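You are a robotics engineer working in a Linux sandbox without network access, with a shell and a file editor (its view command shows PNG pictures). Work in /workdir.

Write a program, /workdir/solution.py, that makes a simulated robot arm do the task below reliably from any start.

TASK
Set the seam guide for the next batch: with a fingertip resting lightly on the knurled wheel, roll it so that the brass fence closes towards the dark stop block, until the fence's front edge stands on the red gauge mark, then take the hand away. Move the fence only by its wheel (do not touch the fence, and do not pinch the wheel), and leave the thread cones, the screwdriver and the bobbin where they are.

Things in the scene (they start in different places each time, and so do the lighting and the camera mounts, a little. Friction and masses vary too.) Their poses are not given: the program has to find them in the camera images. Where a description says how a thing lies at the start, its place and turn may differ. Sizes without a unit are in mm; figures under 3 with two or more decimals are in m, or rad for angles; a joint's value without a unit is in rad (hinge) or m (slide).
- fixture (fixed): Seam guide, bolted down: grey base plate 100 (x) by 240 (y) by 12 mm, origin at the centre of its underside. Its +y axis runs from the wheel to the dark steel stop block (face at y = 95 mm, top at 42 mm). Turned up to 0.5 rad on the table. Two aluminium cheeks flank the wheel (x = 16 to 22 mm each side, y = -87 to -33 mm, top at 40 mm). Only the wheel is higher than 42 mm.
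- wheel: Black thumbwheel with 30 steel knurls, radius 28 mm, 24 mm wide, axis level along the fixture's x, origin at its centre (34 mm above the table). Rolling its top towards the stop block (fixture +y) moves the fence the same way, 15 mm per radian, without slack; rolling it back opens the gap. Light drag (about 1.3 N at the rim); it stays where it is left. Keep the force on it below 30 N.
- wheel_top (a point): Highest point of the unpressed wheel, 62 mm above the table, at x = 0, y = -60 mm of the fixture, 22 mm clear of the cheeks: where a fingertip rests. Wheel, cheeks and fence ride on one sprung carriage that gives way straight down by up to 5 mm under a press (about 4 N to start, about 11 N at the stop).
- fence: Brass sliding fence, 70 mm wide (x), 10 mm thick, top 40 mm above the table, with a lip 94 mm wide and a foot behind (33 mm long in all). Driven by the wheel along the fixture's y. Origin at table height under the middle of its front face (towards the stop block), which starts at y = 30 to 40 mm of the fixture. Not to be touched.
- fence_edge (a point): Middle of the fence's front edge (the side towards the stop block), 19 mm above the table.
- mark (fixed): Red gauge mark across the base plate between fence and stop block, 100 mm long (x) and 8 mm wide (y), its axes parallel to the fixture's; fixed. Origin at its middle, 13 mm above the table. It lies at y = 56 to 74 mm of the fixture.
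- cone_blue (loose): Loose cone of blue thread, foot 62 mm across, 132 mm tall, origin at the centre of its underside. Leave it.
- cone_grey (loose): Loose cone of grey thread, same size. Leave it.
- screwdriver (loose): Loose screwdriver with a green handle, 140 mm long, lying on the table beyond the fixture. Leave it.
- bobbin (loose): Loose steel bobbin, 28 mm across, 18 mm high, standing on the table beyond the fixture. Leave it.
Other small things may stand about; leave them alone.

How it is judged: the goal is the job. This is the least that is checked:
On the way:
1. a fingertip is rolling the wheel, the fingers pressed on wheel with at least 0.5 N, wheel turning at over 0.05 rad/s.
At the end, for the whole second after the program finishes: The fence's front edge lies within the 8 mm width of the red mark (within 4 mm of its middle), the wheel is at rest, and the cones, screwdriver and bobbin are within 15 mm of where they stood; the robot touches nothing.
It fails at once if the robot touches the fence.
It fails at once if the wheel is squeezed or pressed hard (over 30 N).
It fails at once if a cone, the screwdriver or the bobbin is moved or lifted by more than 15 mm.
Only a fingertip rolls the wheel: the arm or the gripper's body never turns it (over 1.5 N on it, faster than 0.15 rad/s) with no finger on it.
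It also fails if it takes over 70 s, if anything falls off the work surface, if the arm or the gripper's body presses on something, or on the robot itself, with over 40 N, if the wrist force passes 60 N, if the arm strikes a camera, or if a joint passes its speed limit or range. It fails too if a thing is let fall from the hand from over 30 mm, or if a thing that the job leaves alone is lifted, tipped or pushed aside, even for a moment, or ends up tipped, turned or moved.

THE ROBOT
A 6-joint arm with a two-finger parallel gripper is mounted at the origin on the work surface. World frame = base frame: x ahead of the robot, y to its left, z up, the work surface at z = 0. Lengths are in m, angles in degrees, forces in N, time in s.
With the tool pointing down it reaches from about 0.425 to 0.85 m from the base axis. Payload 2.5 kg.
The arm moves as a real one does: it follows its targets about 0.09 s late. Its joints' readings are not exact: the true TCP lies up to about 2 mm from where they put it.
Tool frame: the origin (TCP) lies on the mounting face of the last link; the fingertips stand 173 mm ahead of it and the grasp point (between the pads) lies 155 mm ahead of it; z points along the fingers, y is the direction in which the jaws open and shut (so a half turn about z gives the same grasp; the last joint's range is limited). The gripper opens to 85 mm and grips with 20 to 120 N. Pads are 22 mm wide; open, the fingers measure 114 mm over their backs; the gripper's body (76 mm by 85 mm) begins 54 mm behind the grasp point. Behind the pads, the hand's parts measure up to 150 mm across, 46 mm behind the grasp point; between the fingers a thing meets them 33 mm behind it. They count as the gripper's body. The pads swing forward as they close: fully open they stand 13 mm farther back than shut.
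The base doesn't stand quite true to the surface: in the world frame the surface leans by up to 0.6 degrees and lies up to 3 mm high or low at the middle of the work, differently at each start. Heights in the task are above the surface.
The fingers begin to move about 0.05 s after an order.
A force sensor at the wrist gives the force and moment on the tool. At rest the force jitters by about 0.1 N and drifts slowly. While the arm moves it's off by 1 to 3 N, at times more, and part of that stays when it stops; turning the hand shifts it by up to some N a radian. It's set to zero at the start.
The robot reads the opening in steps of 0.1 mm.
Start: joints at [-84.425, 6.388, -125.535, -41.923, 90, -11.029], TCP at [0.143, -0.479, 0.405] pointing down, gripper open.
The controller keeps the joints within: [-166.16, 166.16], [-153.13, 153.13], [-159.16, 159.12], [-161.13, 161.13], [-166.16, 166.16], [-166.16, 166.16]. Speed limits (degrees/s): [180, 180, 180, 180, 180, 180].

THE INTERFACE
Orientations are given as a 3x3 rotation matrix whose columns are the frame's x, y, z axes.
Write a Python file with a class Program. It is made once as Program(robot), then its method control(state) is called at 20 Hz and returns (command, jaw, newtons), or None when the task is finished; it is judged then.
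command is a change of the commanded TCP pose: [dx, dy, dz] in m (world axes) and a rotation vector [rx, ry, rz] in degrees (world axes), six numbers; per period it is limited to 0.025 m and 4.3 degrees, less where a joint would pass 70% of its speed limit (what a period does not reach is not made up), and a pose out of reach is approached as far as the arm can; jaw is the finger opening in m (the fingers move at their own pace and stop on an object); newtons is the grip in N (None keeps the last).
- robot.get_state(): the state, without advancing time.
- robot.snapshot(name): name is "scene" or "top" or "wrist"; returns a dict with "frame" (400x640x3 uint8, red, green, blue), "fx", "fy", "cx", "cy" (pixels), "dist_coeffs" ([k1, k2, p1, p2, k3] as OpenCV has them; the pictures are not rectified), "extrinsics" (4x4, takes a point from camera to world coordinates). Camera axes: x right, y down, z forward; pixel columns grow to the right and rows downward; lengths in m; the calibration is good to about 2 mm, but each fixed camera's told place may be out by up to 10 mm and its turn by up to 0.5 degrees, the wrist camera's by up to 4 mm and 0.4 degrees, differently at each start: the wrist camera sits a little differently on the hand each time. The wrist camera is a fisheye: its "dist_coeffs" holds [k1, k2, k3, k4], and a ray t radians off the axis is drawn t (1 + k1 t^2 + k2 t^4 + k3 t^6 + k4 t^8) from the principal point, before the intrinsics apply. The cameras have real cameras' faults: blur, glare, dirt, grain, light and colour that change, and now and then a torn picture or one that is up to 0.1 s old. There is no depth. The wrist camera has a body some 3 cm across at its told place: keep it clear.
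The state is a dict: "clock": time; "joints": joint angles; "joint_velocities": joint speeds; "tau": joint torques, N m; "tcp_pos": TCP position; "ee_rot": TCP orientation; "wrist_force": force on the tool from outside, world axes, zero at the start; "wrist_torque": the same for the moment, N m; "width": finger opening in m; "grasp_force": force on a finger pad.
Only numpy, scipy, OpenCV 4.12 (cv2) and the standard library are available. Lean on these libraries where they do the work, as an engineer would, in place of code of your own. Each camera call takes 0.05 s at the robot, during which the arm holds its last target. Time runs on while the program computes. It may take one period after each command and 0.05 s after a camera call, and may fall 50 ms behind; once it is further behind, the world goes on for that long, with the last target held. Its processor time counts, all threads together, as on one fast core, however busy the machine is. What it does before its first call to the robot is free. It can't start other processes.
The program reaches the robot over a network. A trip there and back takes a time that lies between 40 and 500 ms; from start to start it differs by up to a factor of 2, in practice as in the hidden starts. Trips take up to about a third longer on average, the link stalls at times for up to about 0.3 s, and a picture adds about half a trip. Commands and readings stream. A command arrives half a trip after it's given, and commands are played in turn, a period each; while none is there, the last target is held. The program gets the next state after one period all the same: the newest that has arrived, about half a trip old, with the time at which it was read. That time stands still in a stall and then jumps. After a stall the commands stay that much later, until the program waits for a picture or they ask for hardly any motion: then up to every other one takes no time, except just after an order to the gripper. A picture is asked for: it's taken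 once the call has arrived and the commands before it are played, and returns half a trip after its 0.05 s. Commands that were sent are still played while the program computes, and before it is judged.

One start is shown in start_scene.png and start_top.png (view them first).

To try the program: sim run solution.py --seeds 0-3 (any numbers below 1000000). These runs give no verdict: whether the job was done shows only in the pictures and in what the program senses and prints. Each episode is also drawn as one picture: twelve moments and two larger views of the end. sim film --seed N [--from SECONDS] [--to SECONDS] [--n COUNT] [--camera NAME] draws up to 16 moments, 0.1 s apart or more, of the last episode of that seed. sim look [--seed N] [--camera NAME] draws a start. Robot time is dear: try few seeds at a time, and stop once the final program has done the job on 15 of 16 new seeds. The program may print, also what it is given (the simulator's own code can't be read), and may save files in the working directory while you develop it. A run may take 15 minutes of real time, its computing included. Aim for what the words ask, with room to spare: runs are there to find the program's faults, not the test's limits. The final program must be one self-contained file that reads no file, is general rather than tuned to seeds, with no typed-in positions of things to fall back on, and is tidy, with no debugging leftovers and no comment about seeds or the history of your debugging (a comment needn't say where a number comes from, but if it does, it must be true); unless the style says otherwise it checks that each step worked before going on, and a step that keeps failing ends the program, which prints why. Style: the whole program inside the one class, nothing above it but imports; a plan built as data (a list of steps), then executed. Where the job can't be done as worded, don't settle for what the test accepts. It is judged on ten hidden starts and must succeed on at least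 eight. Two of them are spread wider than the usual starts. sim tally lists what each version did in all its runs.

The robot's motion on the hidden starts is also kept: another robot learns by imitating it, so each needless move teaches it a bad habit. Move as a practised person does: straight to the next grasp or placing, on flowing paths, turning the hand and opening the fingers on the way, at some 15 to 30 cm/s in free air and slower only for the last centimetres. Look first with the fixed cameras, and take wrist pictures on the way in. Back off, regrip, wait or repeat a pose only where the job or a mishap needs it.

View /workdir/start_scene.png

View /workdir/start_top.png

```bash
cd /workdir; ls -la; sim --help; sim run --help; sim look --help; sim film --help; python3 -c "import cv2,scipy,numpy;print(cv2.__version__,scipy.__version__,numpy.__version__)"; nproc
```

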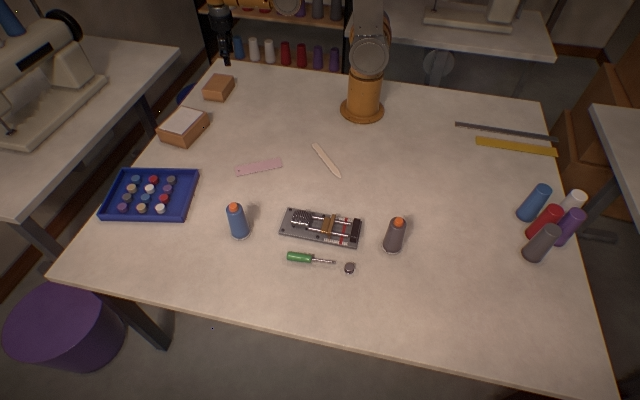

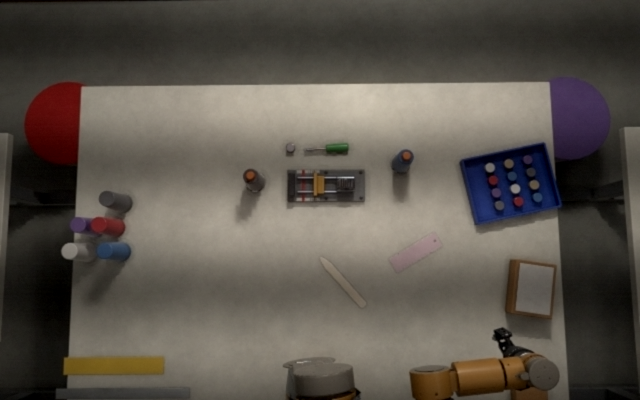

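```text
total 596
drwxr-xr-x  3 agent agent   4096 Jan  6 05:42 .
drwxr-xr-x 23 root  root    4096 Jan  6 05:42 ..
drwxr-xr-x  2 agent agent   4096 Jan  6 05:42 pics
-rw-r--r--  1 agent agent 320304 Jan  1  1970 start_scene.png
-rw-r--r--  1 agent agent 270505 Jan  1  1970 start_top.png
usage: sim [-h] {run,look,film,tally} ...

positional arguments:
  {run,look,film,tally}

options:
  -h, --help            show this help message and exit
usage: sim run [-h] [--seeds SEEDS] [--film] program

positional arguments:
  program

options:
  -h, --help     show this help message and exit
  --seeds SEEDS
  --film
usage: sim look [-h] [--seed SEED] [--camera CAMERA]

options:
  -h, --help       show this help message and exit
  --seed SEED
  --camera CAMERA
usage: sim film [-h] [--seed SEED] [--from START] [--to STOP] [--n N]
                [--camera CAMERA]

options:
  -h, --help       show this help message and exit
  --seed SEED
  --from START
  --to STOP
  --n N
  --camera CAMERA
4.12.0 1.16.1 2.3.5
4
```

```bash
cd /workdir; mkdir -p dev; cat > dev/probe0.py <<'E'
import numpy as np, pickle, time
class Program:
    def __init__(s, robot):
        s.r=robot; s.n=0
    def control(s, st):
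        d={'st':st}
        for c in ('top','scene','wrist'):
            d[c]=s.r.snapshot(c)
            print(c,{k:v for k,v in d[c].items() if k!='frame'}, s.r.get_state()['clock'])
        print(st)
        pickle.dump(d,open('/workdir/dev/p0_%d.pkl'%(time.time()*1000),'wb'))
        return None
E
sim run dev/probe0.py --seeds 0; ls dev pics; for s in 1 2 3; do sim look --seed $s --camera top; done; sim look --seed 1 --camera wrist
```

```text
seed 0: ran (2.0 s)
  peaks (forces smoothed over 0.04 s; joint_speed as a share of its limit): {'wrist_N': 0.29, 'joint_speed': 0.0}
  printed:
    top {'fx': 537.64, 'fy': 537.64, 'cx': 319.5, 'cy': 199.5, 'dist_coeffs': array([0., 0., 0., 0., 0.]), 'extrinsics': array([[-0.0101688 , -0.98995423,  0.14102204,  0.36194919],
           [-0.99993521,  0.01078853,  0.00363073, -0.02778854],
           [-0.00511568, -0.14097598, -0.9899998 ,  1.67014074],
           [ 0.        ,  0.        ,  0.        ,  1.        ]])} 0.175
    scene {'fx': 359.50000000000006, 'fy': 359.11111111111114, 'cx': 327.5388888888889, 'cy': 200.0, 'dist_coeffs': array([-5.457e-02,  6.415e-02,  2.800e-04, -1.000e-05, -2.073e-02]), 'extrinsics': array([[-0.17501194,  0.77684847, -0.6048779 ,  1.23483298],
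           [ 0.9844564 ,  0.147253  , -0.09571909,  0.09935031],
           [ 0.01471086, -0.61222791, -0.79054448,  0.93191445],
           [ 0.        ,  0.        ,  0.        ,  1.        ]])} 0.4083
    wrist {'fx': 172.96666666666664, 'fy': 172.96666666666664, 'cx': 319.5, 'cy': 199.5, 'dist_coeffs': array([ 0.1158, -0.0274,  0.    ,  0.    ]), 'extrinsics': array([[-0.95771974, -0.27296967, -0.0908871 ,  0.16280723],
           [-0.28768384,  0.90498824,  0.3134235 , -0.55525546],
           [-0.00330335,  0.32631862, -0.94525406,  0.3666489 ],
           [ 0.        ,  0.        ,  0.        ,  1.        ]])} 0.6417
    {'clock': 0.0, 'joints': array([ -84.42520888,    6.67163255, -125.94973566,  -41.66614707,
             90.00036225,  -11.02980975]), 'joint_velocities': array([ 0.0569954 , -0.28487193,  0.28693281, -0.33151469, -0.08139563,
           -0.02240522]), 'tau': array([-6.55717243e-02, -2.55037579e+01,  1.99157101e+01, -5.75469116e+00,
           -1.20549284e-03,  3.28121305e-03]), 'tcp_pos': array([ 0.14271238, -0.47739975,  0.39801179]), 'ee_rot': array([[ 0.28575207, -0.95830222, -0.00161321],
           [-0.95816389, -0.28573876,  0.01659275],
           [-0.01636182, -0.00319569, -0.99986103]]), 'wrist_force': array([0., 0., 0.]), 'wrist_torque': array([-4.25135848e-05, -5.98179720e-04,  3.61845134e-04]), 'grasp_force': 0.0, 'width': 0.08544}
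1 run
dev:
p0_1799214193602.pkl
probe0.py

pics:
picture: /workdir/pics/look_1.png
picture: /workdir/pics/look_2.png
picture: /workdir/pics/look_3.png
picture: /workdir/pics/look_4.png
```

```bash
cd /workdir; python3 -c "
import cv2,pickle,glob,numpy as np
d=pickle.load(open(glob.glob('dev/p0_*')[0],'rb'))
a=cv2.resize(d['top']['frame'][130:230,240:420,::-1],None,fx=6,fy=6,interpolation=cv2.INTER_CUBIC)
b=cv2.resize(d['scene']['frame'][185:285,230:410,::-1],None,fx=6,fy=6,interpolation=cv2.INTER_CUBIC)
cv2.imwrite('dev/a.png',np.vstack([a,b]))
cv2.imwrite('dev/b.png',np.vstack([np.hstack([cv2.imread('pics/look_%d.png'%i) for i in p]) for p in ((1,2),(3,4))]))
"
```

View /workdir/dev/a.png

View /workdir/dev/b.png

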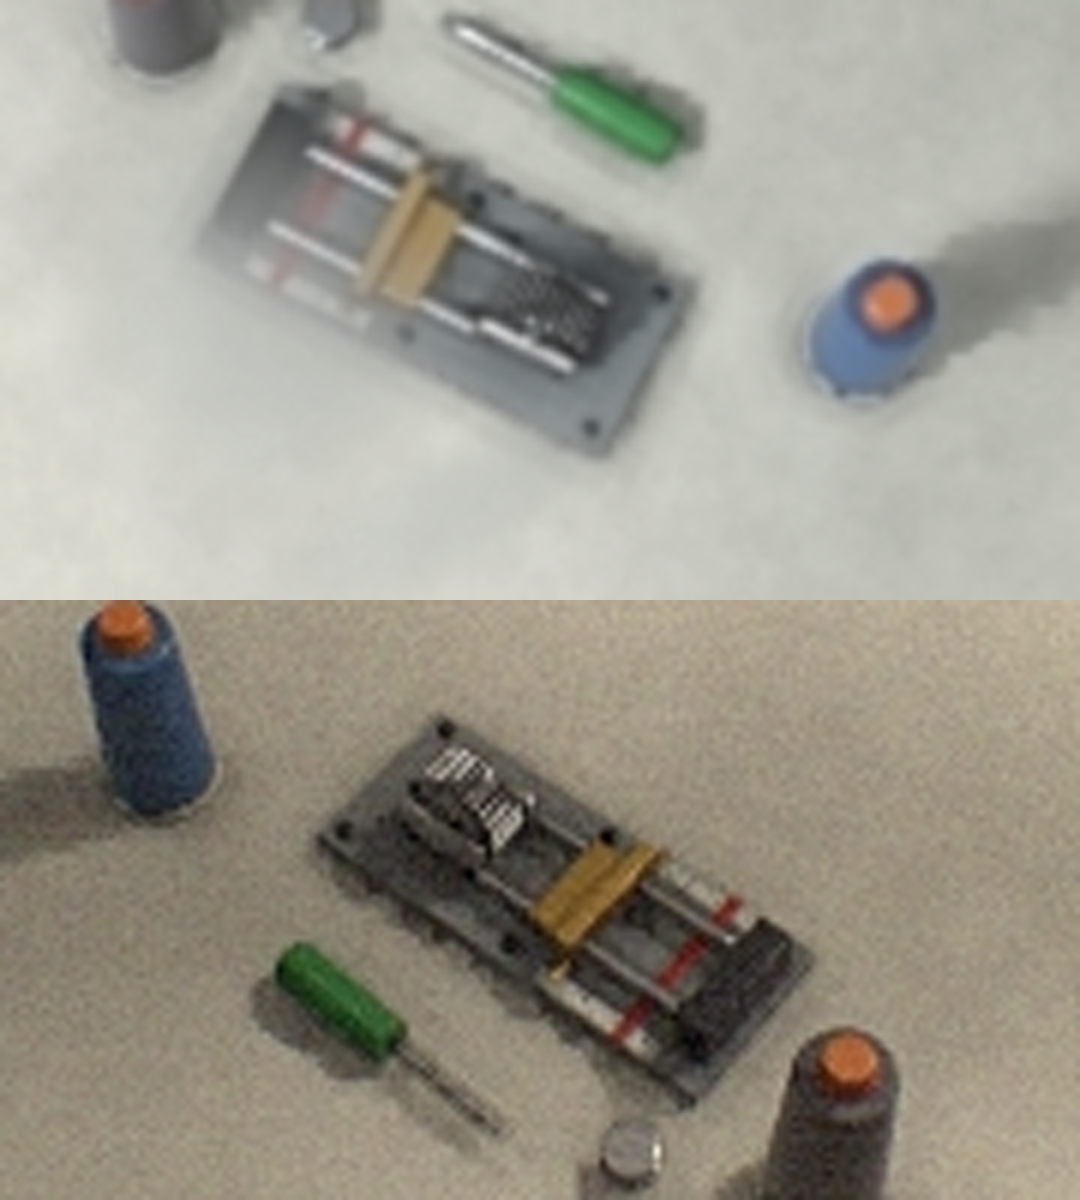

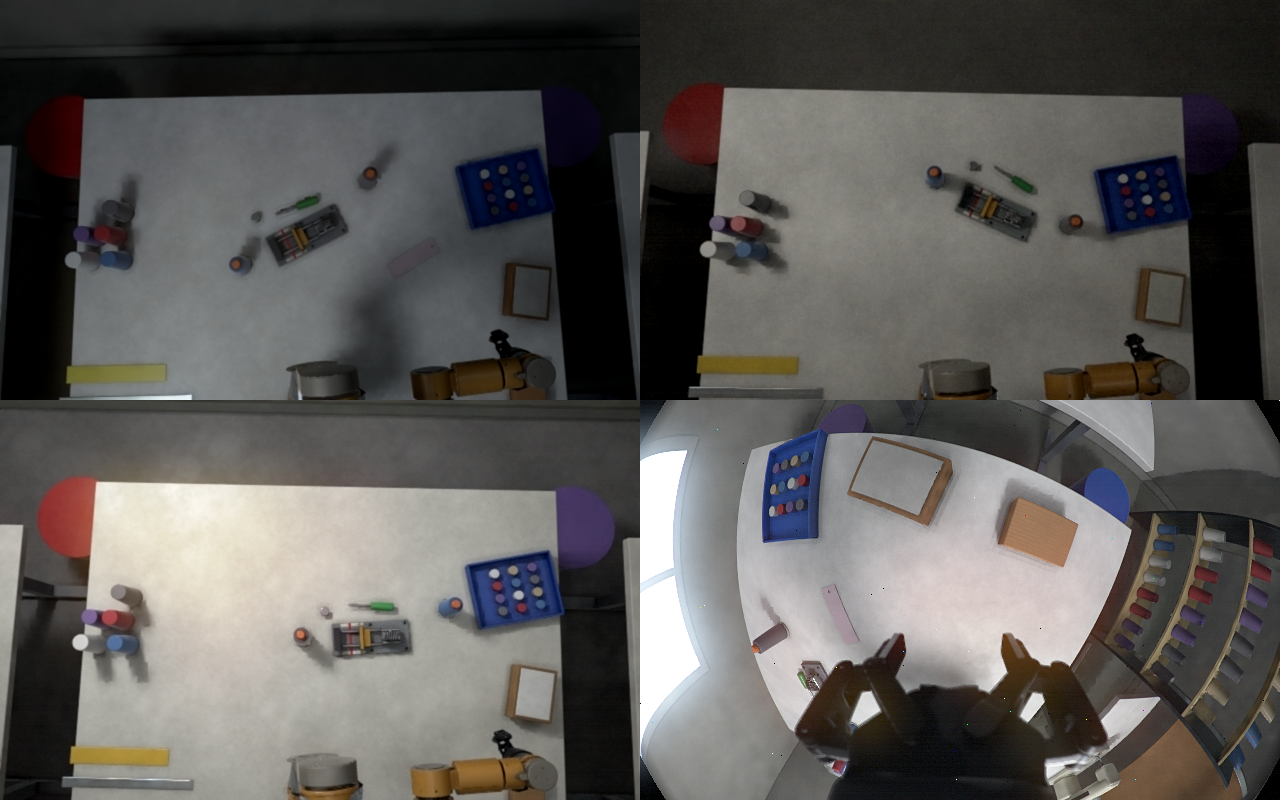

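```bash
cd /workdir; cat > dev/u.py <<'E'
import numpy as np, cv2, pickle, glob
def project(s,P,fish=False):
    T=np.linalg.inv(s['extrinsics']); p=P.reshape(-1,3)@T[:3,:3].T+T[:3,3]
    K=np.array([[s['fx'],0,s['cx']],[0,s['fy'],s['cy']],[0,0,1]])
    f=cv2.fisheye.projectPoints if fish else cv2.projectPoints
    return f(p[:,None],np.zeros(3),np.zeros(3),K,np.array(s['dist_coeffs'],float))[0].reshape(P.shape[:-1]+(2,))
def ray(s,uv,z,fish=False):
    K=np.array([[s['fx'],0,s['cx']],[0,s['fy'],s['cy']],[0,0,1]])
    f=cv2.fisheye.undistortPoints if fish else cv2.undistortPoints
    n=f(np.array(uv,float).reshape(-1,1,2),K,np.array(s['dist_coeffs'],float)).reshape(-1,2)
    d=np.c_[n,np.ones(len(n))]@s['extrinsics'][:3,:3].T; o=s['extrinsics'][:3,3]
    return o+d*((z-o[2])/d[:,2:])
E
python3 -c "
from dev.u import *
d=pickle.load(open(glob.glob('dev/p0_*')[0],'rb'))
f=lambda p,o:(np.array(p)+.5)/6-.5+o
print(ray(d['top'],f([[283,88],[703,275],[605,457],[195,250]],[240,130]),.012))
print(ray(d['scene'],f([[440,712-600],[318,835-600],[690,1100-600],[818,960-600]],[230,185]),.012))
"
```

```text
[[ 0.77575803  0.08006613  0.012     ]
 [ 0.6731112  -0.13922383  0.012     ]
 [ 0.57780745 -0.08654502  0.012     ]
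 [ 0.68936884  0.12627183  0.012     ]]
[[ 0.55870375 -0.08741412  0.012     ]
 [ 0.64776744 -0.13170601  0.012     ]
 [ 0.76159401  0.07796742  0.012     ]
 [ 0.67440941  0.12893643  0.012     ]]
```

```bash
cd /workdir; cat > dev/probe1.py <<'E'
import numpy as np, pickle, time
from scipy.spatial.transform import Rotation as Rot
class Program:
    def __init__(s, robot):
        s.r=robot; s.g=None; s.log=[]; s.pics=[]
    def control(s, st):
        s.st=st
        if s.g is None:
            s.p=st['tcp_pos'].copy(); s.R=st['ee_rot'].copy(); s.g=s.run()
        c=next(s.g,None)
        s.log.append((st,s.p.copy(),s.R.copy()))
        if c is None: pickle.dump((s.log,s.pics),open('/workdir/dev/p1.pkl','wb'))
        return c
    def step(s,p,R):
        c=np.r_[p-s.p,Rot.from_matrix(R@s.R.T).as_rotvec(degrees=True)]; s.p=p; s.R=R
        return c,0.0,20
    def move(s,p,R,T):
        p0,R0=s.p,s.R; rv=Rot.from_matrix(R@R0.T).as_rotvec(); n=int(T*20)
        for i in range(1,n+1):
            u=i/n; u=u*u*(3-2*u)
            yield s.step(p0+(p-p0)*u,Rot.from_rotvec(rv*u).as_matrix()@R0)
    def wait(s,n):
        for i in range(n): yield s.step(s.p,s.R)
    def pic(s,c='wrist'):
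        s.pics.append((c,s.r.snapshot(c),s.r.get_state()))
    def run(s):
        ey=np.array([.47,.883,0]); ey/=np.linalg.norm(ey); z=np.array([0,0,1.])
        R=np.c_[ey,np.cross(-z,ey),-z]
        w=np.array([.668,-.003,0])-.06*ey
        yield from s.wait(10)
        yield from s.move(w+z*.40,R,4)
        yield from s.wait(10); s.pic()
        yield from s.move(w+z*.33,R,1)
        yield from s.wait(10); s.pic()
        yield from s.move(w+z*.27,R,1)
        yield from s.wait(10); s.pic();s.pic('scene');s.pic('top')
        yield from s.move(w+z*.25,R,1)
        yield from s.wait(10); s.pic()
        f0=s.st['wrist_force'][2]
        while s.st['wrist_force'][2]-f0<5.5 and s.p[2]>.22:
            yield s.step(s.p-z*.00025,R)
        yield from s.wait(10); s.pic()
        yield from s.move(s.p+ey*.01,R,1)
        yield from s.wait(10); s.pic()
        yield from s.move(s.p+z*.03,R,1)
        yield from s.wait(10); s.pic()
E
sim run dev/probe1.py --seeds 0; python3 -c "
from dev.u import *
np.set_printoptions(precision=1,suppress=True,linewidth=200)
log,pics=pickle.load(open('dev/p1.pkl','rb'))
for i,(st,p,R) in enumerate(log):
  if i%3==0: print(i,'%.2f'%st['clock'],p*1e3,(st['tcp_pos']-p)*1e3,st['wrist_force'],st['wrist_torque']*100,st['joints'][[0,5]],'%.4f'%st['width'],(st['ee_rot'][:2,2]*57.3))
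W=[p[1]['frame'][...,::-1] for p in pics if p[0]=='wrist']
cv2.imwrite('dev/a.png',np.vstack([np.hstack(W[:2]),np.hstack(W[2:4]),np.hstack(W[4:6])]))
"
```

View /workdir/dev/a.png

```text
seed 0: ran (21.02 s)
  peaks (forces smoothed over 0.04 s; joint_speed as a share of its limit): {'wrist_N': 9.47, 'joint_speed': 0.17}
seed 0 drawn, picture: /workdir/pics/film_2_0.png
1 run
0 0.00 [ 142.7 -477.4  398. ] [0. 0. 0.] [0. 0. 0.] [-0.  -0.1  0. ] [-84.4 -11. ] 0.0854 [-0.1  1. ]
3 0.09 [ 142.7 -477.4  398. ] [0. 0. 0.] [-0.  -0.1  0.2] [-0.1  0.1 -0.3] [-84.4 -11. ] 0.0854 [-0.1  1. ]
6 0.23 [ 142.7 -477.4  398. ] [ 0. -0.  0.] [-0.2 -0.  -0. ] [-0.4  0.9 -0.5] [-84.4 -11. ] 0.0709 [-0.1  0.9]
9 0.38 [ 142.7 -477.4  398. ] [ 0. -0.  0.] [-0.1 -0.1  0.1] [ 0.4 -0.1  0.1] [-84.4 -11. ] 0.0491 [-0.1  0.9]
12 0.54 [ 144.8 -475.7  398. ] [-2.  -1.7  0. ] [-0.1 -0.1 -0.1] [-1.   0.5 -0.5] [-84.4 -11. ] 0.0242 [-0.1  0.9]
15 0.68 [ 150.7 -470.6  398. ] [-8.  -6.8  0. ] [-0.3 -0.2  0.1] [-1.6  0.8  0.2] [-84.4 -11. ] 0.0022 [-0.1  0.9]
18 0.84 [ 160.2 -462.6  398.1] [-14.4 -13.3   3.2] [-0.5 -0.6  0.4] [-2.3  2.7 -0.3] [-84.  -11.5] 0.0000 [-0.1  0.5]
21 0.98 [ 172.9 -451.8  398.1] [-20.4 -18.8   5. ] [-1.  -0.4 -0.5] [-0.2  2.7 -0.5] [-83.2 -12.5] 0.0000 [-0.   0.2]
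24 1.14 [ 188.6 -438.5  398.2] [-25.  -22.9   6. ] [-1.   0.3 -0. ] [ 0.3  5.2 -0.7] [-81.7 -14. ] 0.0000 [0.  0.1]
27 1.29 [ 206.9 -423.   398.3] [-29.6 -26.9   6.4] [-2.3 -0.4 -0.1] [-0.1  6.8  0.1] [-79.9 -15.9] 0.0000 [0.1 0. ]
30 1.44 [ 227.5 -405.5  398.4] [-33.7 -30.5   6.6] [-2.2 -0.8 -0.2] [ 0.5  9.  -0.5] [-77.6 -18.1] 0.0000 [ 0.1 -0. ]
33 1.58 [ 250.1 -386.4  398.4] [-38.5 -34.5   6.6] [-3.1  0.4  0.2] [ 0.6 11.   1.2] [-75.  -20.3] 0.0000 [ 0.2 -0. ]
36 1.74 [ 274.4 -365.8  398.5] [-40.5 -36.2   6.7] [-3.7 -0.   0. ] [ 0.1 13.8  1.6] [-71.7 -23.1] 0.0000 [ 0.2 -0. ]
39 1.89 [ 300.  -344.1  398.6] [-43.1 -38.3   6.8] [-3.9 -0.5  0.1] [-1.4 17.   1.6] [-68.1 -25.8] 0.0000 [ 0.3 -0. ]
42 2.04 [ 326.7 -321.4  398.7] [-45.2 -40.    6.8] [-4.9 -0.7 -0.3] [-2.4 20.6  3.5] [-64.2 -28.5] 0.0000 [ 0.3 -0. ]
45 2.19 [ 354.1 -298.2  398.9] [-46.8 -41.1   6.8] [-7.1 -1.5 -0.3] [-5.1 22.6  3.3] [-59.9 -31.4] 0.0000 [0.4 0. ]
48 2.33 [ 381.9 -274.6  399. ] [-49.7 -42.6   6.9] [-7.1 -1.   0. ] [-6.5 26.3  4.2] [-55.7 -34.1] 0.0000 [0.5 0. ]
51 2.49 [ 409.9 -250.9  399.1] [-48.7 -41.7   7. ] [-9.  -2.8 -0.6] [-8.7 29.3  5.6] [-50.9 -37.2] 0.0000 [0.5 0.1]
54 2.64 [ 437.6 -227.4  399.2] [-48.6 -41.6   7. ] [-8.9 -3.9 -0.3] [-12.5  31.2   6.3] [-46.4 -40.2] 0.0000 [0.6 0.1]
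57 2.79 [ 464.8 -204.3  399.3] [-47.9 -41.1   7.4] [-9.  -4.5 -1. ] [-15.1  32.9   7.5] [-42.  -43.4] 0.0000 [0.7 0.1]
60 2.94 [ 491.2 -182.   399.4] [-46.6 -40.1   7.4] [-9.1 -5.2 -0.4] [-18.4  33.8   8.2] [-37.7 -46.7] 0.0000 [0.8 0.2]
63 3.09 [ 516.4 -160.6  399.5] [-44.9 -38.6   7.3] [-9.9 -5.6  0.2] [-22.7  36.2   9.3] [-33.7 -50.1] 0.0000 [0.8 0.3]
66 3.24 [ 540.2 -140.4  399.6] [-42.5 -36.6   7.1] [-9.8 -8.3  0.1] [-25.5  35.7  10.5] [-30.1 -53.5] 0.0000 [0.8 0.3]
69 3.39 [ 562.1 -121.8  399.7] [-39.7 -34.2   6.9] [-10.8  -9.2   0.1] [-29.2  36.2  11.7] [-26.8 -57. ] 0.0000 [0.8 0.4]
72 3.54 [ 582.  -105.   399.8] [-36.2 -31.3   6.7] [ -9.6 -10.1  -1.4] [-33.   34.7  11.9] [-23.9 -60.4] 0.0000 [0.7 0.5]
75 3.69 [599.5 -90.2 399.8] [-32.3 -27.9   6.5] [-10.  -11.2   0. ] [-35.7  33.9  13.4] [-21.3 -63.7] 0.0000 [0.7 0.6]
78 3.83 [614.2 -77.7 399.9] [-28.7 -24.9   6.2] [ -9.1 -11.6   0.2] [-37.7  33.4  13.3] [-19.3 -66.6] 0.0000 [0.7 0.6]
81 3.99 [625.9 -67.8 399.9] [-22.7 -19.7   6. ] [ -9.5 -11.4   0.3] [-39.9  31.7  12.9] [-17.4 -69.6] 0.0000 [0.6 0.7]
84 4.14 [634.2 -60.7 400. ] [-17.  -14.9   5.8] [ -9.1 -13.4  -0.5] [-41.7  32.4  14.6] [-15.9 -71.9] 0.0000 [0.6 0.7]
87 4.29 [638.9 -56.7 400. ] [-10.6 -10.1   6.1] [ -9.  -12.8  -0.1] [-43.6  29.3  14.6] [-14.9 -73.8] 0.0000 [0.6 0.7]
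90 4.44 [639.8 -56.  400. ] [-4.  -5.   6.3] [ -8.6 -13.2  -0.2] [-44.1  30.   14.7] [-14.2 -75. ] 0.0000 [0.6 0.7]
93 4.58 [639.8 -56.  400. ] [-0.4 -2.1  6.4] [ -8.5 -13.3  -0.2] [-44.5  28.4  15.3] [-13.8 -75.7] 0.0000 [0.6 0.7]
96 4.73 [639.8 -56.  400. ] [ 0.1 -1.9  6.6] [ -8.8 -13.5  -0.1] [-45.7  31.1  15.1] [-13.8 -75.8] 0.0000 [0.6 0.7]
99 4.89 [639.8 -56.  400. ] [ 0.1 -1.9  6.6] [ -8.8 -13.4  -0.2] [-45.3  31.6  15.2] [-13.8 -75.8] 0.0000 [0.6 0.7]
102 5.28 [639.8 -56.  395.7] [ 0.1 -1.9 11. ] [ -8.8 -13.4  -0.2] [-45.   31.8  14.8] [-13.8 -75.8] 0.0000 [0.6 0.7]
105 5.43 [639.8 -56.  384.9] [ 0.2 -1.9 21.7] [ -8.9 -13.4   0.1] [-46.7  31.7  15.2] [-13.8 -75.8] 0.0000 [0.6 0.7]
108 5.58 [639.8 -56.  370.2] [ 0.5 -1.8 31.4] [ -8.8 -13.3   0.8] [-45.   29.1  15. ] [-13.8 -75.8] 0.0000 [0.7 0.7]
111 5.73 [639.8 -56.  354.6] [ 0.3 -1.7 33. ] [ -8.1 -13.6   0.7] [-45.5  29.8  15. ] [-13.8 -75.8] 0.0000 [0.6 0.7]
114 5.88 [639.8 -56.  340.9] [ 0.3 -1.7 32.1] [ -8.4 -13.7   0.4] [-45.5  29.8  14.8] [-13.8 -75.8] 0.0000 [0.6 0.8]
117 6.03 [639.8 -56.  332. ] [ 0.2 -1.7 24.7] [ -8.5 -13.3  -0.1] [-44.6  30.9  14.9] [-13.8 -75.8] 0.0000 [0.5 0.8]
120 6.18 [639.8 -56.  330. ] [ 0.2 -1.7 14. ] [ -8.7 -13.4   0.1] [-45.4  29.   15.4] [-13.8 -75.8] 0.0000 [0.5 0.8]
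123 6.33 [639.8 -56.  330. ] [ 0.2 -1.7  7. ] [ -8.8 -13.4  -0.2] [-44.8  31.2  15.3] [-13.8 -75.8] 0.0000 [0.5 0.8]
126 6.47 [639.8 -56.  330. ] [ 0.3 -1.7  6.9] [ -8.6 -13.2   0.4] [-44.8  29.1  14.2] [-13.8 -75.8] 0.0000 [0.6 0.7]
129 6.63 [639.8 -56.  330. ] [ 0.3 -1.7  6.9] [ -8.7 -13.2   0.1] [-44.8  30.6  14.7] [-13.8 -75.8] 0.0000 [0.6 0.7]
132 7.03 [639.8 -56.  326.4] [ 0.2 -1.7 10.3] [ -8.6 -13.4  -0.1] [-44.8  30.7  15.4] [-13.8 -75.8] 0.0000 [0.6 0.7]
135 7.18 [639.8 -56.  317. ] [ 0.2 -1.7 19.6] [ -9.  -13.1   0.1] [-45.8  31.4  14.1] [-13.8 -75.8] 0.0000 [0.6 0.7]
138 7.33 [639.8 -56.  304.5] [ 0.3 -1.7 28. ] [ -8.2 -13.3   0.3] [-45.8  30.4  15.1] [-13.8 -75.8] 0.0000 [0.7 0.7]
141 7.48 [639.8 -56.  291.1] [ 0.2 -1.7 29.3] [ -8.6 -13.1  -0. ] [-45.5  29.6  14.5] [-13.8 -75.8] 0.0000 [0.6 0.8]
144 7.63 [639.8 -56.  279.4] [ 0.2 -1.7 27.7] [ -8.8 -13.3  -0.2] [-45.4  30.9  14.8] [-13.8 -75.8] 0.0000 [0.6 0.8]
147 7.78 [639.8 -56.  271.7] [ 0.2 -1.7 22.2] [ -8.4 -12.9  -0.3] [-45.1  29.2  14. ] [-13.8 -75.8] 0.0000 [0.6 0.8]
150 7.93 [639.8 -56.  270. ] [ 0.2 -1.7 13. ] [ -8.6 -12.7  -0. ] [-45.6  29.6  15.2] [-13.8 -75.8] 0.0000 [0.5 0.8]
153 8.08 [639.8 -56.  270. ] [ 0.1 -1.7  7. ] [ -8.5 -13.1  -0.4] [-44.5  30.1  14.4] [-13.8 -75.8] 0.0000 [0.5 0.8]
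156 8.23 [639.8 -56.  270. ] [ 0.3 -1.7  6.9] [ -8.5 -13.3   0.4] [-45.2  29.9  14.8] [-13.8 -75.8] 0.0000 [0.6 0.7]
159 8.38 [639.8 -56.  270. ] [ 0.3 -1.7  6.9] [ -8.7 -13.3   0.2] [-44.7  30.6  14.4] [-13.8 -75.8] 0.0000 [0.6 0.7]
162 9.24 [639.8 -56.  268.8] [ 0.2 -1.7  7.9] [ -8.7 -13.3  -0. ] [-44.9  30.8  15. ] [-13.8 -75.8] 0.0000 [0.6 0.7]
165 9.40 [639.8 -56.  265.7] [ 0.2 -1.7 11. ] [ -8.6 -13.4  -0. ] [-45.5  31.1  14.9] [-13.8 -75.8] 0.0000 [0.6 0.7]
168 9.54 [639.8 -56.  261.5] [ 0.2 -1.7 13.9] [ -8.5 -13.4  -0.2] [-46.3  30.3  14.7] [-13.8 -75.8] 0.0000 [0.6 0.7]
171 9.70 [639.8 -56.  257. ] [ 0.2 -1.7 15.9] [ -8.6 -13.4   0.2] [-46.3  30.2  14.3] [-13.8 -75.8] 0.0000 [0.6 0.7]
174 9.85 [639.8 -56.  253.1] [ 0.2 -1.7 15.8] [ -8.6 -13.3   0.2] [-45.8  30.5  14.2] [-13.8 -75.8] 0.0000 [0.6 0.7]
177 10.00 [639.8 -56.  250.6] [ 0.2 -1.7 13.7] [ -8.7 -13.2  -0.2] [-45.8  31.6  14.5] [-13.8 -75.8] 0.0000 [0.6 0.7]
180 10.15 [639.8 -56.  250. ] [ 0.2 -1.7 10.2] [ -8.5 -13.   -0.2] [-44.   30.5  15.1] [-13.8 -75.8] 0.0000 [0.6 0.7]
183 10.30 [639.8 -56.  250. ] [ 0.2 -1.7  7.4] [ -8.5 -13.5  -0. ] [-45.4  30.1  14.7] [-13.8 -75.8] 0.0000 [0.6 0.7]
186 10.45 [639.8 -56.  250. ] [ 0.2 -1.7  6.6] [ -8.7 -13.3  -0.1] [-45.4  29.9  15.1] [-13.8 -75.8] 0.0000 [0.6 0.7]
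189 10.60 [639.8 -56.  250. ] [ 0.2 -1.7  6.7] [ -8.5 -13.3   0. ] [-44.6  30.5  15.7] [-13.8 -75.8] 0.0000 [0.6 0.7]
192 11.00 [639.8 -56.  249.2] [ 0.2 -1.7  7.5] [ -8.5 -13.3  -0.1] [-45.6  29.8  15. ] [-13.8 -75.8] 0.0000 [0.6 0.7]
195 11.15 [639.8 -56.  248.5] [ 0.2 -1.7  8.2] [ -8.7 -13.3  -0. ] [-46.   30.4  15.1] [-13.8 -75.8] 0.0000 [0.6 0.7]
198 11.30 [639.8 -56.  247.8] [ 0.2 -1.7  8.1] [ -8.8 -13.5  -0. ] [-45.9  30.3  14.7] [-13.8 -75.8] 0.0000 [0.6 0.7]
201 11.45 [639.8 -56.  247. ] [ 0.2 -1.7  8. ] [ -8.8 -13.4  -0.3] [-44.5  31.   15. ] [-13.8 -75.8] 0.0000 [0.6 0.7]
204 11.60 [639.8 -56.  246.2] [ 0.2 -1.7  8. ] [ -8.8 -13.3  -0.1] [-44.6  30.7  14.8] [-13.8 -75.8] 0.0000 [0.6 0.7]
207 11.74 [639.8 -56.  245.5] [ 0.2 -1.7  8. ] [ -8.6 -13.5  -0. ] [-45.   30.8  15.6] [-13.8 -75.8] 0.0000 [0.6 0.7]
210 11.90 [639.8 -56.  244.8] [ 0.2 -1.7  8. ] [ -8.4 -13.4  -0.1] [-45.9  29.9  15.2] [-13.8 -75.8] 0.0000 [0.6 0.7]
213 12.05 [639.8 -56.  244. ] [ 0.1 -1.7  7.9] [ -8.7 -13.3  -0.3] [-45.   30.6  14. ] [-13.8 -75.8] 0.0000 [0.6 0.7]
216 12.19 [639.8 -56.  243.2] [ 0.1 -1.8  8. ] [ -8.6 -13.4  -0.1] [-44.4  29.7  14.1] [-13.8 -75.8] 0.0000 [0.6 0.7]
219 12.35 [639.8 -56.  242.5] [ 0.1 -1.8  7.9] [ -8.6 -13.2  -0.1] [-44.7  31.   14.9] [-13.8 -75.8] 0.0000 [0.6 0.7]
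222 12.50 [639.8 -56.  241.8] [ 0.1 -1.8  7.9] [ -8.6 -13.1   0. ] [-45.1  30.5  15.1] [-13.8 -75.8] 0.0000 [0.6 0.7]
225 12.65 [639.8 -56.  241. ] [ 0.1 -1.8  7.9] [ -8.5 -13.2   0. ] [-45.2  30.5  14.8] [-13.8 -75.8] 0.0000 [0.6 0.7]
228 12.80 [639.8 -56.  240.2] [ 0.1 -1.8  7.9] [ -8.6 -13.1   0. ] [-44.7  30.1  14.3] [-13.8 -75.8] 0.0000 [0.6 0.7]
231 12.95 [639.8 -56.  239.5] [ 0.  -1.8  7.9] [ -8.6 -13.4   0.1] [-45.7  29.9  14.3] [-13.8 -75.8] 0.0000 [0.6 0.7]
234 13.10 [639.8 -56.  238.8] [ 0.  -1.8  7.9] [ -8.5 -13.2  -0.1] [-45.8  30.5  14.5] [-13.8 -75.8] 0.0000 [0.6 0.7]
237 13.25 [639.8 -56.  238. ] [ 0.  -1.8  7.8] [ -8.6 -13.3   0.1] [-45.2  30.2  14.7] [-13.8 -75.8] 0.0000 [0.6 0.7]
240 13.40 [639.8 -56.  237.2] [-0.  -1.8  7.8] [ -8.7 -13.4   0. ] [-46.   31.3  14.9] [-13.8 -75.8] 0.0000 [0.6 0.7]
243 13.55 [639.8 -56.  236.5] [ 0.  -1.8  7.9] [ -8.7 -13.2  -0. ] [-45.3  30.7  15.6] [-13.8 -75.8] 0.0000 [0.6 0.7]
246 13.70 [639.8 -56.  235.8] [ 0.1 -1.8  8. ] [ -8.7 -13.4  -0. ] [-45.5  30.8  14.9] [-13.8 -75.8] 0.0000 [0.6 0.7]
249 13.85 [639.8 -56.  235. ] [ 0.1 -1.8  8. ] [ -8.7 -13.3   0. ] [-45.6  30.1  15.1] [-13.8 -75.8] 0.0000 [0.6 0.7]
252 14.00 [639.8 -56.  234.2] [ 0.2 -1.8  8. ] [ -8.7 -13.2   0.2] [-45.1  30.7  16.3] [-13.8 -75.8] 0.0000 [0.6 0.7]
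255 14.15 [639.8 -56.  233.5] [ 0.2 -1.8  8. ] [ -8.8 -13.    0. ] [-45.6  31.1  15.5] [-13.8 -75.8] 0.0000 [0.6 0.7]
258 14.30 [639.8 -56.  232.7] [ 0.2 -1.8  8. ] [ -8.7 -13.2   0.1] [-45.7  30.7  14.4] [-13.8 -75.8] 0.0000 [0.6 0.7]
261 14.45 [639.8 -56.  232. ] [ 0.2 -1.8  8. ] [ -8.7 -13.3  -0. ] [-45.4  30.9  14.4] [-13.8 -75.8] 0.0000 [0.6 0.7]
264 14.59 [639.8 -56.  231.2] [ 0.2 -1.8  8.1] [ -8.7 -13.3  -0.1] [-45.8  30.5  15.9] [-13.8 -75.8] 0.0000 [0.6 0.7]
267 14.75 [639.8 -56.  230.5] [ 0.2 -1.8  8. ] [ -8.7 -13.4  -0. ] [-44.3  30.4  14.7] [-13.8 -75.8] 0.0000 [0.6 0.7]
270 14.90 [639.8 -56.  229.7] [ 0.2 -1.8  8. ] [ -8.8 -13.5  -0.1] [-45.9  30.6  15.1] [-13.8 -75.8] 0.0000 [0.6 0.7]
273 15.05 [639.8 -56.  229. ] [ 0.2 -1.8  8. ] [ -8.7 -13.5   0.1] [-46.   30.6  14.7] [-13.8 -75.8] 0.0000 [0.6 0.7]
276 15.20 [639.8 -56.  228.2] [ 0.2 -1.8  8.5] [-12.4 -12.9   4.4] [-33.5 106.2  15.9] [-13.8 -75.8] 0.0000 [0.6 0.7]
279 15.34 [639.8 -56.  227.5] [ 0.2 -1.8  8.5] [-12.8 -12.8   5.2] [-31.7 112.3  15. ] [-13.8 -75.8] 0.0000 [0.6 0.7]
282 15.49 [639.8 -56.  227.5] [ 0.2 -1.8  7.8] [-13.5 -12.7   6.3] [-29.2 127.8  15.3] [-13.8 -75.8] 0.0000 [0.7 0.7]
285 15.65 [639.8 -56.  227.5] [ 0.2 -1.8  7.2] [-13.7 -12.7   6.9] [-26.  137.3  15.8] [-13.8 -75.8] -0.0000 [0.7 0.7]
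288 15.80 [639.8 -56.  227.5] [ 0.2 -1.8  7.3] [-13.9 -12.4   6.9] [-24.6 139.1  16.2] [-13.8 -75.8] -0.0000 [0.7 0.7]
291 16.19 [639.9 -55.7 227.5] [ 0.1 -2.1  7.3] [-13.8 -12.4   7. ] [-24.7 139.   16. ] [-13.8 -75.8] -0.0000 [0.7 0.7]
294 16.35 [640.5 -54.6 227.5] [-0.5 -3.2  7.3] [-13.9 -12.4   7. ] [-24.9 139.7  15.2] [-13.8 -75.8] -0.0000 [0.7 0.7]
297 16.50 [641.5 -52.9 227.5] [-1.2 -4.5  7.4] [-14.3 -12.1   6.9] [-18.6 150.9  15.2] [-13.8 -75.8] 0.0000 [0.7 0.7]
300 16.64 [642.5 -50.9 227.5] [-1.9 -5.8  7.4] [-14.6 -11.9   6.9] [-14.7 152.4  15. ] [-13.7 -75.7] 0.0000 [0.7 0.7]
303 16.80 [643.5 -49.  227.5] [-2.  -5.8  7.5] [-14.9 -11.3   6.6] [ -3.3 163.   14.9] [-13.5 -75.6] 0.0000 [0.8 0.7]
306 16.95 [644.2 -47.7 227.5] [-1.7 -5.4  7.6] [-14.6 -12.5   6.4] [-22.1 156.4  13.2] [-13.3 -75.4] 0.0000 [0.8 0.7]
309 17.09 [644.5 -47.1 227.5] [-1.  -4.1  7.6] [-14.4 -11.9   6.9] [-14.  154.2  12.3] [-13.2 -75.2] 0.0000 [0.8 0.7]
312 17.25 [644.5 -47.1 227.5] [-0.1 -2.3  7.6] [-14.3 -11.6   6.4] [ -9.2 145.5  12.2] [-13. -75.] 0.0000 [0.8 0.7]
315 17.39 [644.5 -47.1 227.5] [ 0.3 -1.5  7.7] [-13.8 -11.5   6.2] [ -6.7 140.7  12.1] [-12.9 -75. ] 0.0000 [0.8 0.8]
318 17.55 [644.5 -47.1 227.5] [ 0.3 -1.4  7.7] [-13.8 -11.5   6.1] [ -5.3 139.4  13.1] [-12.9 -75. ] 0.0000 [0.8 0.8]
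321 17.96 [644.5 -47.1 228.3] [ 0.3 -1.4  6.8] [-13.9 -11.5   6.1] [ -5.3 139.   12.5] [-12.9 -75. ] 0.0000 [0.8 0.8]
324 18.12 [644.5 -47.1 232.2] [ 0.3 -1.4  3. ] [-13.8 -11.4   6.2] [ -5.8 138.8  12.6] [-12.9 -75. ] 0.0000 [0.8 0.8]
327 18.26 [644.5 -47.1 238.1] [ 0.4 -1.5 -2.7] [-10.4 -12.2   5.1] [-17.9  66.5  14.3] [-12.9 -75. ] 0.0000 [0.7 0.8]
330 18.41 [644.5 -47.1 244.7] [ 0.1 -1.8 -6.4] [ -9.1 -13.5  -0.7] [-46.3  32.8  15.1] [-12.9 -75. ] 0.0000 [0.5 0.8]
333 18.57 [644.5 -47.1 251. ] [ 0.6 -1.8 -4.5] [ -8.8 -13.3   0.1] [-46.8  30.6  14.6] [-12.9 -74.9] 0.0000 [0.7 0.8]
336 18.72 [644.5 -47.1 255.7] [ 0.3 -1.7 -2.3] [ -8.6 -13.4  -0.2] [-46.1  31.3  16. ] [-12.9 -74.9] 0.0000 [0.7 0.8]
339 18.87 [644.5 -47.1 257.5] [ 0.3 -1.7  1.9] [ -8.7 -13.1  -0.4] [-47.1  30.1  14.8] [-12.9 -74.9] 0.0000 [0.6 0.7]
342 19.02 [644.5 -47.1 257.5] [ 0.2 -1.7  5.9] [ -8.6 -13.6  -0.3] [-46.6  30.3  15.5] [-12.9 -74.9] 0.0000 [0.6 0.7]
345 19.17 [644.5 -47.1 257.5] [ 0.1 -1.6  6.7] [ -8.5 -13.4  -0.2] [-45.3  29.9  14.6] [-12.9 -74.9] 0.0000 [0.6 0.7]
348 19.32 [644.5 -47.1 257.5] [ 0.1 -1.6  6.7] [ -8.5 -13.3  -0.3] [-45.5  30.   14.6] [-12.9 -74.9] 0.0000 [0.6 0.7]
```

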